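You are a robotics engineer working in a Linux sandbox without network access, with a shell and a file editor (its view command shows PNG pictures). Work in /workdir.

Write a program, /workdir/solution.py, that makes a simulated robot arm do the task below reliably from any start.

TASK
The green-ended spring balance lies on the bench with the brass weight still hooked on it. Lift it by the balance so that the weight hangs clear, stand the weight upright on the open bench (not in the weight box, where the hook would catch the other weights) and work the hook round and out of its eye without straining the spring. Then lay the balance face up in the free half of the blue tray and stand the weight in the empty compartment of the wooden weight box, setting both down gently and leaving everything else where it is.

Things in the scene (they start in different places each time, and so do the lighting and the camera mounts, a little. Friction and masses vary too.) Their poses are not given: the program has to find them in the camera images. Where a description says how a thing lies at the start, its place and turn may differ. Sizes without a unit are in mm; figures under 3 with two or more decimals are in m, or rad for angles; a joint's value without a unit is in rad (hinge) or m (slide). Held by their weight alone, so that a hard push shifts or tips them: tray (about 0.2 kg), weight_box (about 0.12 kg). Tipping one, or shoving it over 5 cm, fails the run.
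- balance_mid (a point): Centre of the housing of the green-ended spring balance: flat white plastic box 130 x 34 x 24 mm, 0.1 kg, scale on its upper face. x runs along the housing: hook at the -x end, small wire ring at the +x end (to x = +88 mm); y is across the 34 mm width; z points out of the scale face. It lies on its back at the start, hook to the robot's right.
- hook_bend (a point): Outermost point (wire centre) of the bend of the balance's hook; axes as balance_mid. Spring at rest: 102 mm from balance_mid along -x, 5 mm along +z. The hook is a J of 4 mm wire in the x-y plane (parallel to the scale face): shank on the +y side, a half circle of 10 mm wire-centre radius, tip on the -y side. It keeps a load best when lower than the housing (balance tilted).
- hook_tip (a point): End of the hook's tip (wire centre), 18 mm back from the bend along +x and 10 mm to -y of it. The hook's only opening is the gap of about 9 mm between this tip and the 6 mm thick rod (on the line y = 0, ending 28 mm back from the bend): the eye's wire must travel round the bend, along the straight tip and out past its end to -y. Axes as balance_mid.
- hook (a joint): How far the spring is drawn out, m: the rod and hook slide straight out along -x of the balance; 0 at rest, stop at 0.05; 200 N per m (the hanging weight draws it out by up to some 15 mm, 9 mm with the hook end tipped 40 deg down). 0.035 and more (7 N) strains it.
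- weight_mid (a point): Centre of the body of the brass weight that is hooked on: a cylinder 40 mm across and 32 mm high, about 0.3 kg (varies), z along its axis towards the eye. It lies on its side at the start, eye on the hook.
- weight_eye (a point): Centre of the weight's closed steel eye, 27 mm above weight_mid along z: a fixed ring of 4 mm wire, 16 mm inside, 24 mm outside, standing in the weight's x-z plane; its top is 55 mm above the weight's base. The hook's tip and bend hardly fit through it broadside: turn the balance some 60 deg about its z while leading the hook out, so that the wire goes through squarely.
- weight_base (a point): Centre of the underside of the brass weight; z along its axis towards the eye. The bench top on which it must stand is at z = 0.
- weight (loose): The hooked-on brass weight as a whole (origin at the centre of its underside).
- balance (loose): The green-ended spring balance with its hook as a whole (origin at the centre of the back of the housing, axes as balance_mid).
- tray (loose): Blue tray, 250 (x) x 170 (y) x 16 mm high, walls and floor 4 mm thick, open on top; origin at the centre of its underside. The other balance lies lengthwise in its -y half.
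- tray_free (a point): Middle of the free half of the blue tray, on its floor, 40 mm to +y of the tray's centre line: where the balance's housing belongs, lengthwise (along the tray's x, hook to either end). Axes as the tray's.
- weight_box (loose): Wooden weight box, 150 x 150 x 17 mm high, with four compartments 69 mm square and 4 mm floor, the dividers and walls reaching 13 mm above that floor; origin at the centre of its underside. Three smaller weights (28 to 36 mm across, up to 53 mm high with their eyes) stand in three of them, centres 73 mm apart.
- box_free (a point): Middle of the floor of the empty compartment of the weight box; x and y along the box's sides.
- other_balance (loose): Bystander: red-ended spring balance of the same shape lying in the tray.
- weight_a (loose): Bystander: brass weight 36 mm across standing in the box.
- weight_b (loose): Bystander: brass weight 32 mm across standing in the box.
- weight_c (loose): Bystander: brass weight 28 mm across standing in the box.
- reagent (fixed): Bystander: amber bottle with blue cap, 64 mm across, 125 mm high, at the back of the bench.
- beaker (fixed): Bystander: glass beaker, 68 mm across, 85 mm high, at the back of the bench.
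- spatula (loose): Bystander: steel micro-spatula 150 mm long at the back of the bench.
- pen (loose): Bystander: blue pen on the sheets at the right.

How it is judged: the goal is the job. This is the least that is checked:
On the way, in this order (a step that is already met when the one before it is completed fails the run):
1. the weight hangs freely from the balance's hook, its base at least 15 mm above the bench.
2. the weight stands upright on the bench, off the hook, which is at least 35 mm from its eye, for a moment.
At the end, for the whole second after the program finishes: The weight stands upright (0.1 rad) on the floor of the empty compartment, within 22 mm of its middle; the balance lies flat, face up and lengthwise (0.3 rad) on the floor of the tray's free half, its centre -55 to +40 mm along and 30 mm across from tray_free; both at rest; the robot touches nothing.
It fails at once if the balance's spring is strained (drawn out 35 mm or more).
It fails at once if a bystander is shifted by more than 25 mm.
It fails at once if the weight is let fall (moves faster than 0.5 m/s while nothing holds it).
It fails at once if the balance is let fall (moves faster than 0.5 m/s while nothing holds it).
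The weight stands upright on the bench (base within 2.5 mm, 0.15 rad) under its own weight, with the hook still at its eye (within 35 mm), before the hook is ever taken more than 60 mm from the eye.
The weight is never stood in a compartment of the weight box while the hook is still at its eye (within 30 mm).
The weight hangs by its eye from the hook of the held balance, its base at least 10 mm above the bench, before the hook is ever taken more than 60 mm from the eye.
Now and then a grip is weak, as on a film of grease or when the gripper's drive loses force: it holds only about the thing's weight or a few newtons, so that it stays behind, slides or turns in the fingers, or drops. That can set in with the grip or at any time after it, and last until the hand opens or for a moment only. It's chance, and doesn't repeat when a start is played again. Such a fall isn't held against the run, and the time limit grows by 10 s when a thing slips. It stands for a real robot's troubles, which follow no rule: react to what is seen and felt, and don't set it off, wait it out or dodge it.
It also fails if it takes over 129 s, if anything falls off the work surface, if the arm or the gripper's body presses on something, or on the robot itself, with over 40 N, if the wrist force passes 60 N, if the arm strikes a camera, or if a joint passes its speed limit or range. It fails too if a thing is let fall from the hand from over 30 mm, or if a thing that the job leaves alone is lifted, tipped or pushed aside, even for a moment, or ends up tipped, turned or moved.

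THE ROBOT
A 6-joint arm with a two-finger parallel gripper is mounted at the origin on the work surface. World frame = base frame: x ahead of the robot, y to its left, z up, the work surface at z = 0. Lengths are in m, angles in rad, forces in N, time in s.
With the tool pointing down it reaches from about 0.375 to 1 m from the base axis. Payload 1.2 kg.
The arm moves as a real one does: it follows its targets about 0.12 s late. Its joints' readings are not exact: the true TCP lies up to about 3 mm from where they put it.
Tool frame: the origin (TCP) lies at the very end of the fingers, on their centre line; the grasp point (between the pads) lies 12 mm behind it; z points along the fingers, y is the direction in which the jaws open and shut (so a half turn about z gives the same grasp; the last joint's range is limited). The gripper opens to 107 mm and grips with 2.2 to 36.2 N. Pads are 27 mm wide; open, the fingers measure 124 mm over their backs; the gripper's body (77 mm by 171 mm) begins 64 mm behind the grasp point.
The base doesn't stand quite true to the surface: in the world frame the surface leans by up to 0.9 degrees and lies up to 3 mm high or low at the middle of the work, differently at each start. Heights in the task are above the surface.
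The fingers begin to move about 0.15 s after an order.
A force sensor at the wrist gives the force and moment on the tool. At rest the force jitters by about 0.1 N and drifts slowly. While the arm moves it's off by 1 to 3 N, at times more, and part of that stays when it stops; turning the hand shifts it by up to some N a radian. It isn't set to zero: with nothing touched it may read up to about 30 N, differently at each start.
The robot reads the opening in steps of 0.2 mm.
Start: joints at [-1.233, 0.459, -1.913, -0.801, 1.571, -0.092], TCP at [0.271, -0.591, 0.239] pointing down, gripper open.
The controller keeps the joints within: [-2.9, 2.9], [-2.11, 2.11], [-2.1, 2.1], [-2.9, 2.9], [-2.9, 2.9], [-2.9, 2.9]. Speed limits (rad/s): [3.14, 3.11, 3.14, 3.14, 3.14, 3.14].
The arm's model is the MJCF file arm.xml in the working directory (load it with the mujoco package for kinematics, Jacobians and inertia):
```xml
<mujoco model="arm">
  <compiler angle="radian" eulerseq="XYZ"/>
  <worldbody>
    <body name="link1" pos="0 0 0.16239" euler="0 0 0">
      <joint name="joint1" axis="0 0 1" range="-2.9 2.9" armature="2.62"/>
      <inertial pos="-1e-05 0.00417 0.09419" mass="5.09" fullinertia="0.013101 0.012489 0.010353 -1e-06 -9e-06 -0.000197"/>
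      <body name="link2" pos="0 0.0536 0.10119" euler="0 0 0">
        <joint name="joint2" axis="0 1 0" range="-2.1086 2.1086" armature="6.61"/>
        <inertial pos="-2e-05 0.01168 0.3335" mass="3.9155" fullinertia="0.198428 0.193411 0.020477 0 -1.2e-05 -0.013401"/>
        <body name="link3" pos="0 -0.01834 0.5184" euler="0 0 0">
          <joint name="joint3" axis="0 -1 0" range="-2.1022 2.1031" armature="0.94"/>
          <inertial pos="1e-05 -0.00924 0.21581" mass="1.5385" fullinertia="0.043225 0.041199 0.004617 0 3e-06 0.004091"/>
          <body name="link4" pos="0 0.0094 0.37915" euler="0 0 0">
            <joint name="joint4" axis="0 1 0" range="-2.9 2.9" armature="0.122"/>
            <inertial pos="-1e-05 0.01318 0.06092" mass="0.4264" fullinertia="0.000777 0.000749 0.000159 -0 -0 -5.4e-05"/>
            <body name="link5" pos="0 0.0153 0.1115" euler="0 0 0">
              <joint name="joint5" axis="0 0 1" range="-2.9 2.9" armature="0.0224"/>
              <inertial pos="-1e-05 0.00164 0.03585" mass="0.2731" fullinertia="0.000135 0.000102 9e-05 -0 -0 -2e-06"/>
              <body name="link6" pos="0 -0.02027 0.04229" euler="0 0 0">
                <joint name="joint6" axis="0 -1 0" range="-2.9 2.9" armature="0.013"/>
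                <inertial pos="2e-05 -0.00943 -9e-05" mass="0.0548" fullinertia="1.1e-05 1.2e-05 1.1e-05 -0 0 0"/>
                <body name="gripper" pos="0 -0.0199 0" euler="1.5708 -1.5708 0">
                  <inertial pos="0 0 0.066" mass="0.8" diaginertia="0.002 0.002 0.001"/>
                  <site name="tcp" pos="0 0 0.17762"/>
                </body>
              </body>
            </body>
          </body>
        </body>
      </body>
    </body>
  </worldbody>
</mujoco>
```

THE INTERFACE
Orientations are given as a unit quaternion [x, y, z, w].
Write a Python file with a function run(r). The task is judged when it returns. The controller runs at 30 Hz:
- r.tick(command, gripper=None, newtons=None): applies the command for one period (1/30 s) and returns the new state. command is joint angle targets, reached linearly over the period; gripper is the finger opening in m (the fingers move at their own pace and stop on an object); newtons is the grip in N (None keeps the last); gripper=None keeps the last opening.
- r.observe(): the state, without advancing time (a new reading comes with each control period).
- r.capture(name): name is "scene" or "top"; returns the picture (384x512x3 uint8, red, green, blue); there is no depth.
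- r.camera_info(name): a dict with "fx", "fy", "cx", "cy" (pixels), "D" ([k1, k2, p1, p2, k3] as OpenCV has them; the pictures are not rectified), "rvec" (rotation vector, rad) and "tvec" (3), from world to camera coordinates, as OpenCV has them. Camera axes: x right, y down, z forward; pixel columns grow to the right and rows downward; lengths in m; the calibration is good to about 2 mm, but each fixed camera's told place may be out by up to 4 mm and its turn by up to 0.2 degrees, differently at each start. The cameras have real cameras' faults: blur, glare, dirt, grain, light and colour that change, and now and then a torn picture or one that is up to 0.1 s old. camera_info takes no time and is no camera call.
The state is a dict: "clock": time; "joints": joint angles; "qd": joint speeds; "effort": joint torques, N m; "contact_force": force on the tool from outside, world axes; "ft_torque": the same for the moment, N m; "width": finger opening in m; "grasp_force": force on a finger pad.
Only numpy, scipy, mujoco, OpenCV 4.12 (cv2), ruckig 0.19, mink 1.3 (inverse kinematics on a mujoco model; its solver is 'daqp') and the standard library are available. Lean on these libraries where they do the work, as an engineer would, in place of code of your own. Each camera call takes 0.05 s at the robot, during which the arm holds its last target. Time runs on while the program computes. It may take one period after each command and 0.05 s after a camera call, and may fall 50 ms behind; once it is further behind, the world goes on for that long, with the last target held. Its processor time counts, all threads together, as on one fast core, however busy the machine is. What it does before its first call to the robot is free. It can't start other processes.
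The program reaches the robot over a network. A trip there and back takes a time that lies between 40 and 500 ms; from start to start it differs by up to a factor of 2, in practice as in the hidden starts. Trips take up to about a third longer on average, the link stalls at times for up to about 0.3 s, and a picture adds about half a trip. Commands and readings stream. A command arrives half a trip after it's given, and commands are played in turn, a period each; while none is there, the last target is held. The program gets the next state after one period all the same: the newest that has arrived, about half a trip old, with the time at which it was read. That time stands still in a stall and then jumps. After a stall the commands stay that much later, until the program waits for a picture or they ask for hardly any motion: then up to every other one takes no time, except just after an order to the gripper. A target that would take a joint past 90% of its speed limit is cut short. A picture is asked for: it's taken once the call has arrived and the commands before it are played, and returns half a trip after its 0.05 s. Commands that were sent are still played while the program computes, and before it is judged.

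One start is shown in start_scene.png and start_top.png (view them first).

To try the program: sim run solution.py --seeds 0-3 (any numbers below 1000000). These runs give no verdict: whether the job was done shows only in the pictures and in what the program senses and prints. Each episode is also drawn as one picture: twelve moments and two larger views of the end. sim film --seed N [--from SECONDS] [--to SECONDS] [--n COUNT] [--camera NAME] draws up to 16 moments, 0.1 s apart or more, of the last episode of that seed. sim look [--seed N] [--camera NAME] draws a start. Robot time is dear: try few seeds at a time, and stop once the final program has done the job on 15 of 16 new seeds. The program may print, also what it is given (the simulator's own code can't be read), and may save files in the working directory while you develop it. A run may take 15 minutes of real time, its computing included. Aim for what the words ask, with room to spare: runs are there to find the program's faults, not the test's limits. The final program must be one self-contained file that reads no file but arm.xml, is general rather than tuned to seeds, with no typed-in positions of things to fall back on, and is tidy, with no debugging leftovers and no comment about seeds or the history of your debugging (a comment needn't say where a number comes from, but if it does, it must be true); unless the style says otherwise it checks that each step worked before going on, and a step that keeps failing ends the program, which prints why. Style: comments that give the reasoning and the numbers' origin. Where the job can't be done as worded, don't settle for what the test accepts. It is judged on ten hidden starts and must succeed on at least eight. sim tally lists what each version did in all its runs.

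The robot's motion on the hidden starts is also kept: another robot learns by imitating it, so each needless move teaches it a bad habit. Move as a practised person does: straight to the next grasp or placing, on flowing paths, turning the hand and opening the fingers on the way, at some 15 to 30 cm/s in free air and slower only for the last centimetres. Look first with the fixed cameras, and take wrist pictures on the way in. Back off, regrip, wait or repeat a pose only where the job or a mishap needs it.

View /workdir/start_scene.png

View /workdir/start_top.png

```bash
cd /workdir; ls -la; sim --help; sim run --help; sim look --help; sim film --help; nproc; python -V
```

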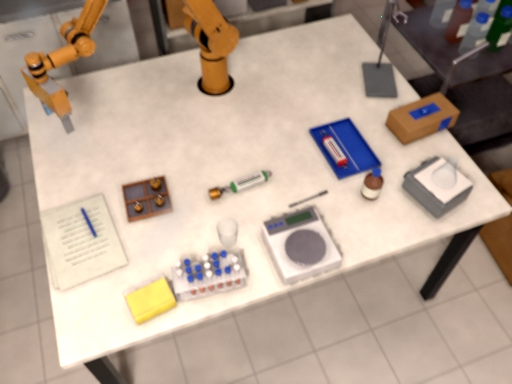

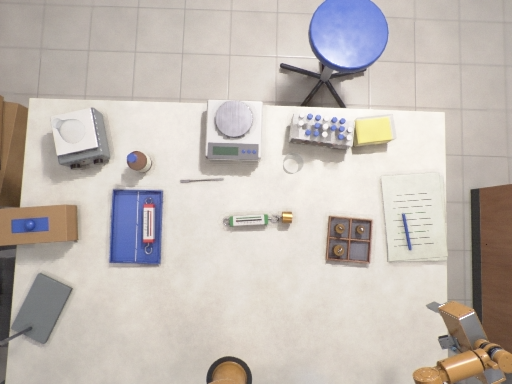

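```text
total 504
drwxr-xr-x  3 agent agent   4096 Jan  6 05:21 .
drwxr-xr-x 23 root  root    4096 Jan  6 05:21 ..
-rw-r--r--  1 agent agent   2074 Jan  1  1970 arm.xml
drwxr-xr-x  2 agent agent   4096 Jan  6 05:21 pics
-rw-r--r--  1 agent agent 254605 Jan  1  1970 start_scene.png
-rw-r--r--  1 agent agent 240519 Jan  1  1970 start_top.png
usage: sim [-h] {run,look,film,tally} ...

positional arguments:
  {run,look,film,tally}

options:
  -h, --help            show this help message and exit
usage: sim run [-h] [--seeds SEEDS] [--film] program

positional arguments:
  program

options:
  -h, --help     show this help message and exit
  --seeds SEEDS
  --film
usage: sim look [-h] [--seed SEED] [--camera CAMERA]

options:
  -h, --help       show this help message and exit
  --seed SEED
  --camera CAMERA
usage: sim film [-h] [--seed SEED] [--from START] [--to STOP] [--n N]
                [--camera CAMERA]

options:
  -h, --help       show this help message and exit
  --seed SEED
  --from START
  --to STOP
  --n N
  --camera CAMERA
4
Python 3.13.15
```

```bash
cd /workdir; mkdir -p dev data; cat > dev/cap.py <<'E'
import numpy as np, pickle, time, os
def run(r):
    s=r.observe(); print(s)
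    d={'info':{n:r.camera_info(n) for n in('scene','top')},'im':{'scene':[],'top':[]}}
    for i in range(4):
        for n in('scene','top'):
            d['im'][n].append(r.capture(n)); print(r.observe()['clock'],end=' ')
    print(d['info'])
    k=len(os.listdir('/workdir/data'))
    pickle.dump(d,open(f'/workdir/data/cap_{time.time():.3f}.pkl','wb'))
E
sim run dev/cap.py --seeds 0; sim look --seed 1; ls pics data
```

```text
seed 0: ran (6.19 s)
  peaks (forces smoothed over 0.04 s; joint_speed as a share of its limit): {'wrist_N': 0.03, 'joint_speed': 0.0}
  printed:
    {'clock': 0.0, 'joints': array([-1.2334165 ,  0.45850957, -1.91325111, -0.80003276,  1.57080623,
           -0.09244549]), 'qd': array([ 0.00046074, -0.00019821, -0.00145627, -0.00024913, -0.00058072,
           -0.00013673]), 'effort': array([-6.93570091e-02, -2.29696865e+01,  8.26452077e+00, -1.96561302e+00,
           -7.29896017e-03,  3.11083538e-03]), 'contact_force': array([  4.43743777,   8.38152759, -14.02966647]), 'ft_torque': array([ 0.26533643, -0.01986289,  0.07316127]), 'grasp_force': 0.0, 'width': 0.10666400000000001}
    0.4 1.0417 1.6 2.1667 2.8333 3.4583 4.1 4.7 {'scene': {'fx': 493.3333333333333, 'fy': 493.3333333333333, 'cx': 255.5, 'cy': 191.5, 'D': array([0., 0., 0., 0., 0.]), 'rvec': array([ 2.12386102,  1.47262784, -0.46200675]), 'tvec': array([-0.1567358 , -0.46225567,  2.01530378])}, 'top': {'fx': 347.168, 'fy': 346.76800000000003, 'cx': 255.836, 'cy': 190.57999999999998, 'D': array([-0.05389,  0.05909, -0.00084,  0.00067, -0.01916]), 'rvec': array([ 2.16569774, -2.17917179,  0.09177539]), 'tvec': array([-0.07863843,  0.6308562 ,  1.13198888])}}
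1 run
picture: /workdir/pics/look_1.png
data:
cap_1799212920.043.pkl

pics:
look_1.png
```

```bash
cd /workdir; sim run dev/cap.py --seeds 1-7 | grep -v "^    " ; ls data pics; sim look --seed 0 --camera top; sim look --seed 0 --camera wrist
```

View /workdir/pics/look_1.png

```text
seed 1: ran (4.13 s)
  peaks (forces smoothed over 0.04 s; joint_speed as a share of its limit): {'wrist_N': 0.02, 'joint_speed': 0.0}
  printed:
seed 2: ran (6.28 s)
  peaks (forces smoothed over 0.04 s; joint_speed as a share of its limit): {'wrist_N': 0.02, 'joint_speed': 0.0}
  printed:
seed 3: ran (4.37 s)
  peaks (forces smoothed over 0.04 s; joint_speed as a share of its limit): {'wrist_N': 0.04, 'joint_speed': 0.0}
  printed:
seed 4: ran (4.96 s)
  peaks (forces smoothed over 0.04 s; joint_speed as a share of its limit): {'wrist_N': 0.02, 'joint_speed': 0.0}
  printed:
seed 5: ran (4.4 s)
  peaks (forces smoothed over 0.04 s; joint_speed as a share of its limit): {'wrist_N': 0.02, 'joint_speed': 0.0}
  printed:
seed 6: ran (4.37 s)
  peaks (forces smoothed over 0.04 s; joint_speed as a share of its limit): {'wrist_N': 0.02, 'joint_speed': 0.0}
  printed:
seed 7: ran (6.48 s)
  peaks (forces smoothed over 0.04 s; joint_speed as a share of its limit): {'wrist_N': 0.02, 'joint_speed': 0.0}
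  printed:
7 run
data:
cap_1799212920.043.pkl
cap_1799212937.159.pkl
cap_1799212938.186.pkl
cap_1799212938.280.pkl
cap_1799212938.590.pkl
cap_1799212943.491.pkl
cap_1799212944.613.pkl
cap_1799212945.618.pkl

pics:
look_1.png
picture: /workdir/pics/look_2.png
refused: cameras: scene, top
```

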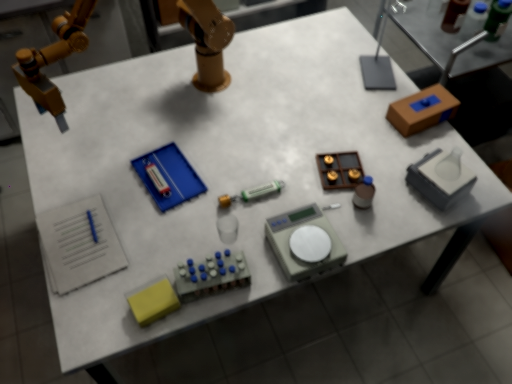

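```bash
cd /workdir; cat > dev/util.py <<'E'
import numpy as np, cv2, pickle, glob
def proj(ci,P):
    K=np.array([[ci['fx'],0,ci['cx']],[0,ci['fy'],ci['cy']],[0,0,1]])
    P=np.asarray(P,float)
    return cv2.projectPoints(P.reshape(-1,3),ci['rvec'],ci['tvec'],K,ci['D'])[0].reshape(P.shape[:-1]+(2,))
def ortho(im,ci,x0,x1,y0,y1,z,res):
    xs=np.arange(x1,x0,-res); ys=np.arange(y1,y0,-res)
    X,Y=np.meshgrid(xs,ys,indexing='ij')
    uv=proj(ci,np.stack([X,Y,X*0+z],-1)).astype(np.float32)
    return cv2.remap(im,uv[...,0],uv[...,1],cv2.INTER_CUBIC)
def save(n,im): cv2.imwrite('/workdir/pics/'+n,np.clip(im,0,255).astype(np.uint8)[...,::-1])
E
cat > dev/v1.py <<'E'
from util import *
ims=[];z=[]
for f in sorted(glob.glob('/workdir/data/cap_*')):
    d=pickle.load(open(f,'rb'))
    for n in('top','scene'):
        R=cv2.Rodrigues(d['info'][n]['rvec'])[0]; print(n,-R.T@d['info'][n]['tvec'],d['info'][n]['fx'])
    ims.append(ortho(d['im']['top'][0],d['info']['top'],.35,.85,-.55,.55,0.01,.0014))
    row=[]
    for n in('top','scene'):
        row.append(ortho(np.median(d['im'][n],0).astype(np.float32),d['info'][n],.48,.70,-.2,.16,0.02,.0005))
    z.append(np.hstack(row))
save('a.png',np.vstack([np.hstack(ims[i:i+2]) for i in range(0,8,2)]))
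save('b.png',np.vstack(z[:4]));save('c.png',np.vstack(z[4:]))
E
cd dev; python v1.py
```

View /workdir/pics/a.png

View /workdir/pics/b.png

```text
top [ 0.52576697 -0.08896627  1.1837299 ] 347.168
scene [ 1.50179823 -0.41622784  1.3678641 ] 493.3333333333333
top [ 0.5253936  -0.06827482  1.2049475 ] 347.168
scene [ 1.51983462 -0.42570352  1.32090052] 493.3333333333333
top [ 0.51540838 -0.07348469  1.2043819 ] 347.168
scene [ 1.49967766 -0.42202315  1.36650516] 493.3333333333333
top [ 0.52174418 -0.07887451  1.21199273] 347.168
scene [ 1.52966752 -0.38687168  1.35094525] 493.3333333333333
top [ 0.51692038 -0.06390944  1.20612928] 347.168
scene [ 1.51780404 -0.41435456  1.35427309] 493.3333333333333
top [ 0.5196747  -0.07216857  1.19437588] 347.168
scene [ 1.50718732 -0.43569373  1.34925093] 493.3333333333333
top [ 0.56019976 -0.08639195  1.19920384] 347.168
scene [ 1.51713716 -0.41581914  1.35310717] 493.3333333333333
top [ 0.49938209 -0.09210109  1.18769352] 347.168
scene [ 1.48685366 -0.43985512  1.33359691] 493.3333333333333
```

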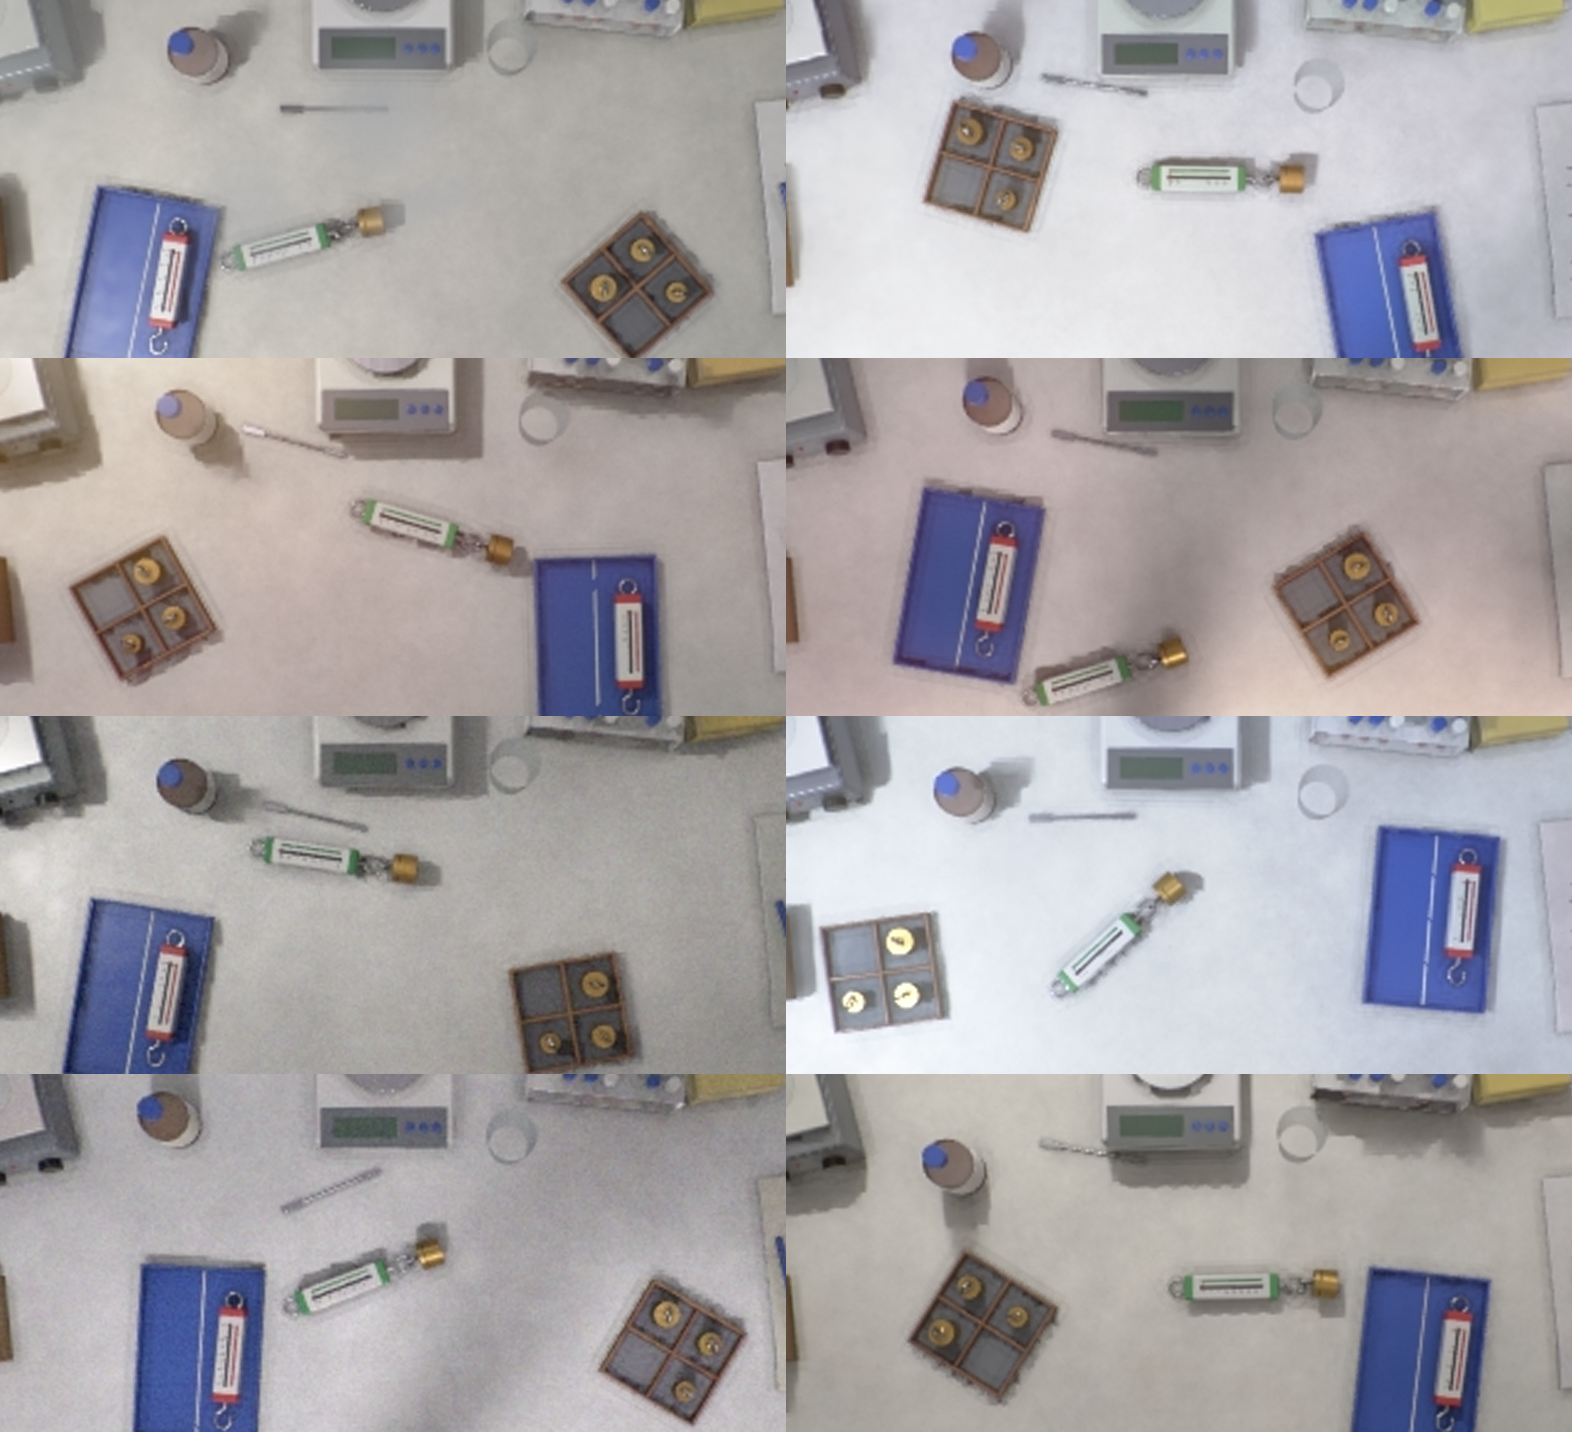

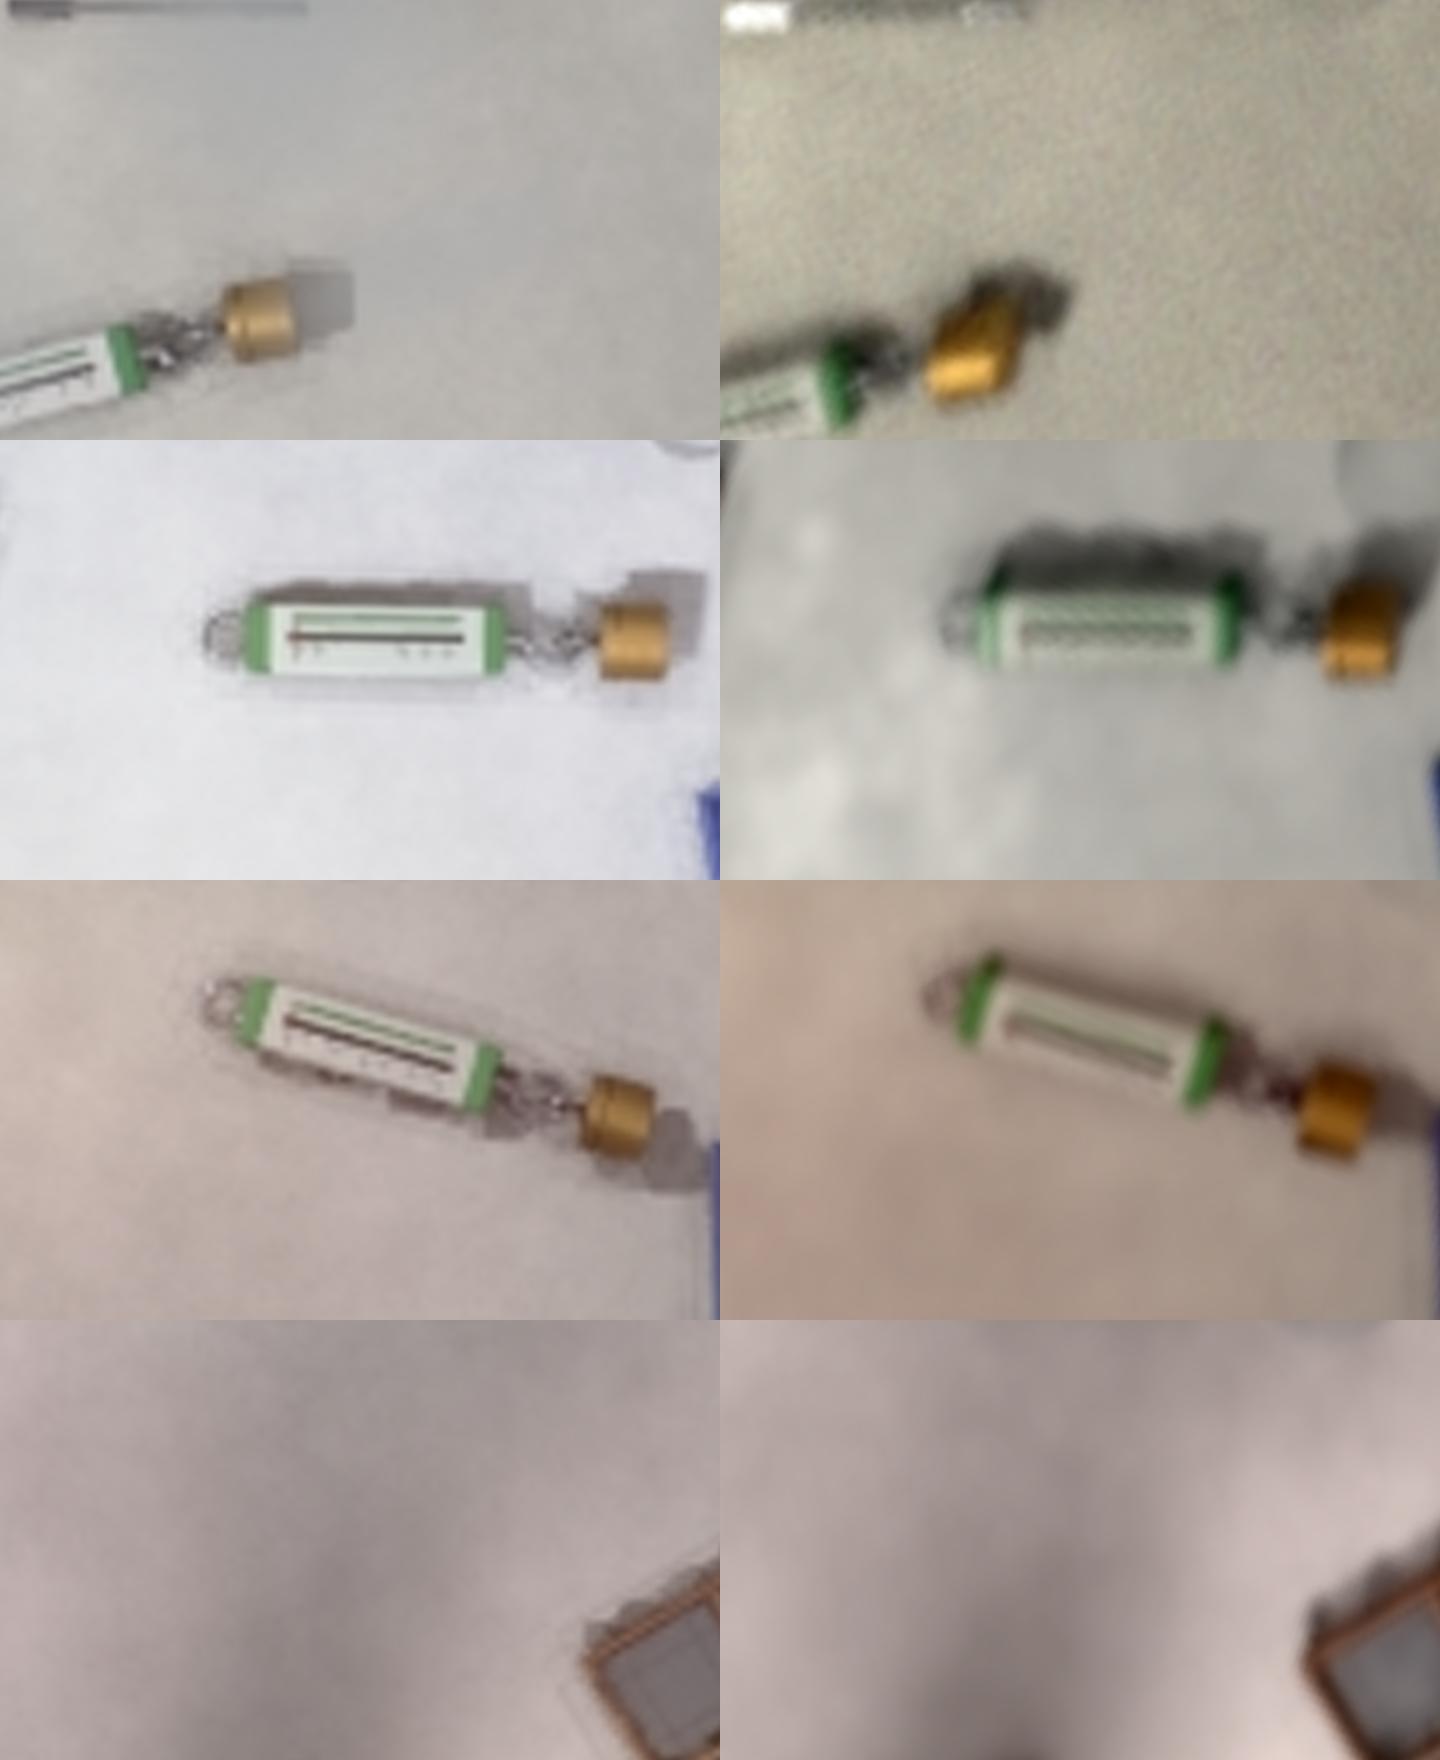

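```bash
cd /workdir/dev; cat > hooksim.py <<'E'
"""Own model of hook and eye (from the task's dimensions), for designing the unhooking path."""
import numpy as np, mujoco
from scipy.spatial.transform import Rotation as Rot
def build(rng,grip,e):
    nb=rng.choice([4,6,8]); ne=rng.choice([8,10,12,16]); ph=rng.choice([0,.5])
    mu_t=rng.uniform(.3,1.0); mu_h=rng.uniform(.2,.9); m=rng.uniform(.24,.36)
    pts=[(-74,0),(rng.uniform(-85,-77),10),(-92,10)]+[(-92-10*np.sin(a),10*np.cos(a)) for a in np.linspace(0,np.pi,nb+1)[1:]]+[(-84,-10)]
    cap=lambda a,b,r,ex='':f'<geom type="capsule" size="{r}" fromto="{a[0]} {a[1]} {a[2]} {b[0]} {b[1]} {b[2]}" {ex}/>'
    P=[(x/1e3,y/1e3,.005) for x,y in pts]
    hook=''.join(cap(a,b,.002,'mass="0.001"') for a,b in zip(P,P[1:]))+cap((-.04,0,.005),P[0],.003,'mass="0.004"')
    A=(np.arange(ne+1)+ph)*2*np.pi/ne
    E=[(.01*np.sin(a),0,.043+.01*np.cos(a)) for a in A]
    eye=''.join(cap(a,b,.002,'mass="0.0003"') for a,b in zip(E,E[1:]))
    fx=grip-e[0]
    fing=''.join(f'<geom type="box" size=".0135 .005 .03" pos="{fx} {s*.022} {.03-.008-e[2]}" mass="0.001"/>' for s in(1,-1))
    xml=f'''<mujoco><option timestep="0.001" cone="elliptic" impratio="5" integrator="implicitfast"/>
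<default><geom friction="{mu_h} .005 .0001" solref="0.004 1" solimp=".95 .99 .001" contype="1" conaffinity="2" condim="{rng.choice([3,4])}"/></default>
<worldbody><light pos="0 0 1"/><geom type="plane" size="1 1 .1" friction="{mu_t} .005 .0001" priority="1"/>
<body name="mc" mocap="true"/>
<body name="bal"><freejoint/><geom type="box" size=".065 .017 .012" mass="2"/>{fing}
<body name="hook"><joint name="hook" type="slide" axis="-1 0 0" range="0 .05" stiffness="200" damping="{rng.uniform(1,6)}" armature=".02" solreflimit=".004 1"/>{hook}</body></body>
<body name="w"><freejoint/><geom type="cylinder" size=".02 .016" pos="0 0 .016" mass="{m}" contype="2" conaffinity="1"/>{eye.replace('mass','contype="2" conaffinity="1" mass')}</body>
</worldbody><equality><weld body1="mc" body2="bal" solref=".005 1" solimp=".99 .999 .001"/></equality></mujoco>'''
    return mujoco.MjModel.from_xml_string(xml),dict(mu_t=mu_t,mu_h=mu_h,m=m,nb=nb,ne=ne,ph=ph)
BEND=np.array([-.102,0,.005])
def mj(u): u=np.clip(u,0,1); return u**3*(10-15*u+6*u*u)
class Sim:
    """pose = (bend xyz, yaw, tilt), as the robot believes it; e = true minus believed balance offset in the hand"""
    def __init__(s,rng,grip=-.042,e=np.zeros(3),dz=0):
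        s.m,s.par=build(rng,grip,e); s.d=mujoco.MjData(s.m); s.e=e; s.dz=dz; s.maxext=0; s.maxtilt=0; s.maxv=0; s.log=[]
    def set(s,p,hard=False):
        cy,sy,ct,st=np.cos(p[3]/2),np.sin(p[3]/2),np.cos(-p[4]/2),np.sin(-p[4]/2)
        q=np.array([cy*ct,-sy*st,cy*st,sy*ct]); v=np.zeros(3); mujoco.mju_rotVecQuat(v,s.e-BEND,q)
        s.d.mocap_pos[0]=p[:3]+v+[0,0,s.dz]; s.d.mocap_quat[0]=q
        if hard: s.d.qpos[:3]=s.d.mocap_pos[0]; s.d.qpos[3:7]=q
    def play(s,P,n=5):
        for p in P:
            s.set(p); mujoco.mj_step(s.m,s.d,n)
            s.maxext=max(s.maxext,s.d.qpos[7]); t=s.tilt(); s.maxtilt=max(s.maxtilt,t)
            s.log.append(np.r_[s.d.time,s.d.qpos[7],s.d.qpos[8:11],t,s.yaw()])
    def tilt(s): return np.arccos(np.clip(s.d.xmat[4][8],-1,1))
    def yaw(s): R=s.d.xmat[4]; return np.arctan2(-R[1],R[4])
E
cat > t_lift.py <<'E'
from hooksim import *
def path(p0,segs,T):
    t=np.arange(0,T,.005)[:,None]
    return p0+sum(np.array(d)*mj((t-a)/b) for a,b,d in segs)
for th in (25,35,45):
 for dx in(-.04,0,.03):
  out=[]
  for k in range(16):
    rng=np.random.default_rng(k); s=Sim(rng)
    p0=np.array([0,0,.017,0,0.]); s.set(p0,True)
    s.d.qpos[8:11]=[-.045,0,.02]; s.d.qpos[11:15]=(Rot.from_euler('z',rng.uniform(-.15,.15))*Rot.from_euler('y',np.pi/2)).as_quat(scalar_first=True)
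    s.d.qpos[8:11]=np.array([-.002,0,.02])-Rot.from_quat(s.d.qpos[11:15],scalar_first=True).apply([0,0,.043])
    T=np.radians(th)
    P=path(p0,[(.2,1.2,[0,0,0,0,T]),(.2,1.8,[dx,0,.068,0,0]),(1.6,1.3,[.05,.06,0,0,0])],3.5)
    s.play(P); L=np.array(s.log); sw=L[-100:,5].max(); yh=s.yaw()
    s.play(path(P[-1],[(0,1.3,[0,0,-.042,0,0])],1.5))
    out.append((np.degrees(sw),np.degrees(yh),np.degrees(s.yaw()),*(1e3*(s.d.qpos[8:10]-P[-1][:2])),s.maxext*1e3))
  o=np.array(out); print(th,dx,'mean',o.mean(0).round(1),'sd',o.std(0).round(1),'max',abs(o).max(0).round(1))
E
time python t_lift.py
```

```text
25 -0.04 mean [ 9.9 -2.9 -6.7 -5.5  0.4 11.3] sd [ 3.7  6.7 10.4  4.   1.5  1.2] max [18.6 14.5 32.3 12.   3.2 13.4]
25 0 mean [ 9.8 -5.4 -8.8 -4.6  1.4 11.2] sd [ 4.   8.9 11.3  3.6  2.4  1.3] max [18.8 32.2 38.9 10.3  7.2 13.3]
25 0.03 mean [ 9.8 -3.7 -5.4 -4.5  0.9 11. ] sd [4.3 7.6 6.5 4.  1.7 1.4] max [18.7 24.8 22.2 11.2  3.9 13.3]
35 -0.04 mean [ 9.2 -4.8 -0.6 -5.9 -0.1 13.1] sd [ 3.   8.3 15.3  3.6  3.8  1.4] max [15.8 29.2 32.  14.4  8.4 15.6]
35 0 mean [ 9.  -2.1 -7.2 -5.8  1.7 13.2] sd [ 3.6  6.  16.8  3.8  3.9  1.5] max [15.8 13.4 56.6 15.1 13.2 16.1]
35 0.03 mean [ 8.8 -4.9 -3.  -6.1  0.3 13.2] sd [ 3.8  9.  10.1  3.5  2.7  1.6] max [15.8 24.6 32.7 14.4  8.5 15.7]
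45 -0.04 mean [ 8.8 -3.6 -4.2 -6.   1.  14.8] sd [ 3.6  6.7 20.9  3.4  4.4  1.5] max [16.  19.7 60.7 13.7 10.9 17.1]
45 0 mean [ 8.2 -1.5 -3.9 -6.1  1.  15. ] sd [ 3.8  7.6 15.6  3.   3.9  1.7] max [16.5 17.1 40.9 13.1 10.5 18.2]
45 0.03 mean [ 8.5 -3.3 -2.5 -5.1  0.5 15.3] sd [ 3.8  4.5 29.9  3.7  6.   1.8] max [16.2 11.  64.5 12.  12.1 18.4]

real	0m17.253s
user	0m17.673s
sys	0m0.095s
```

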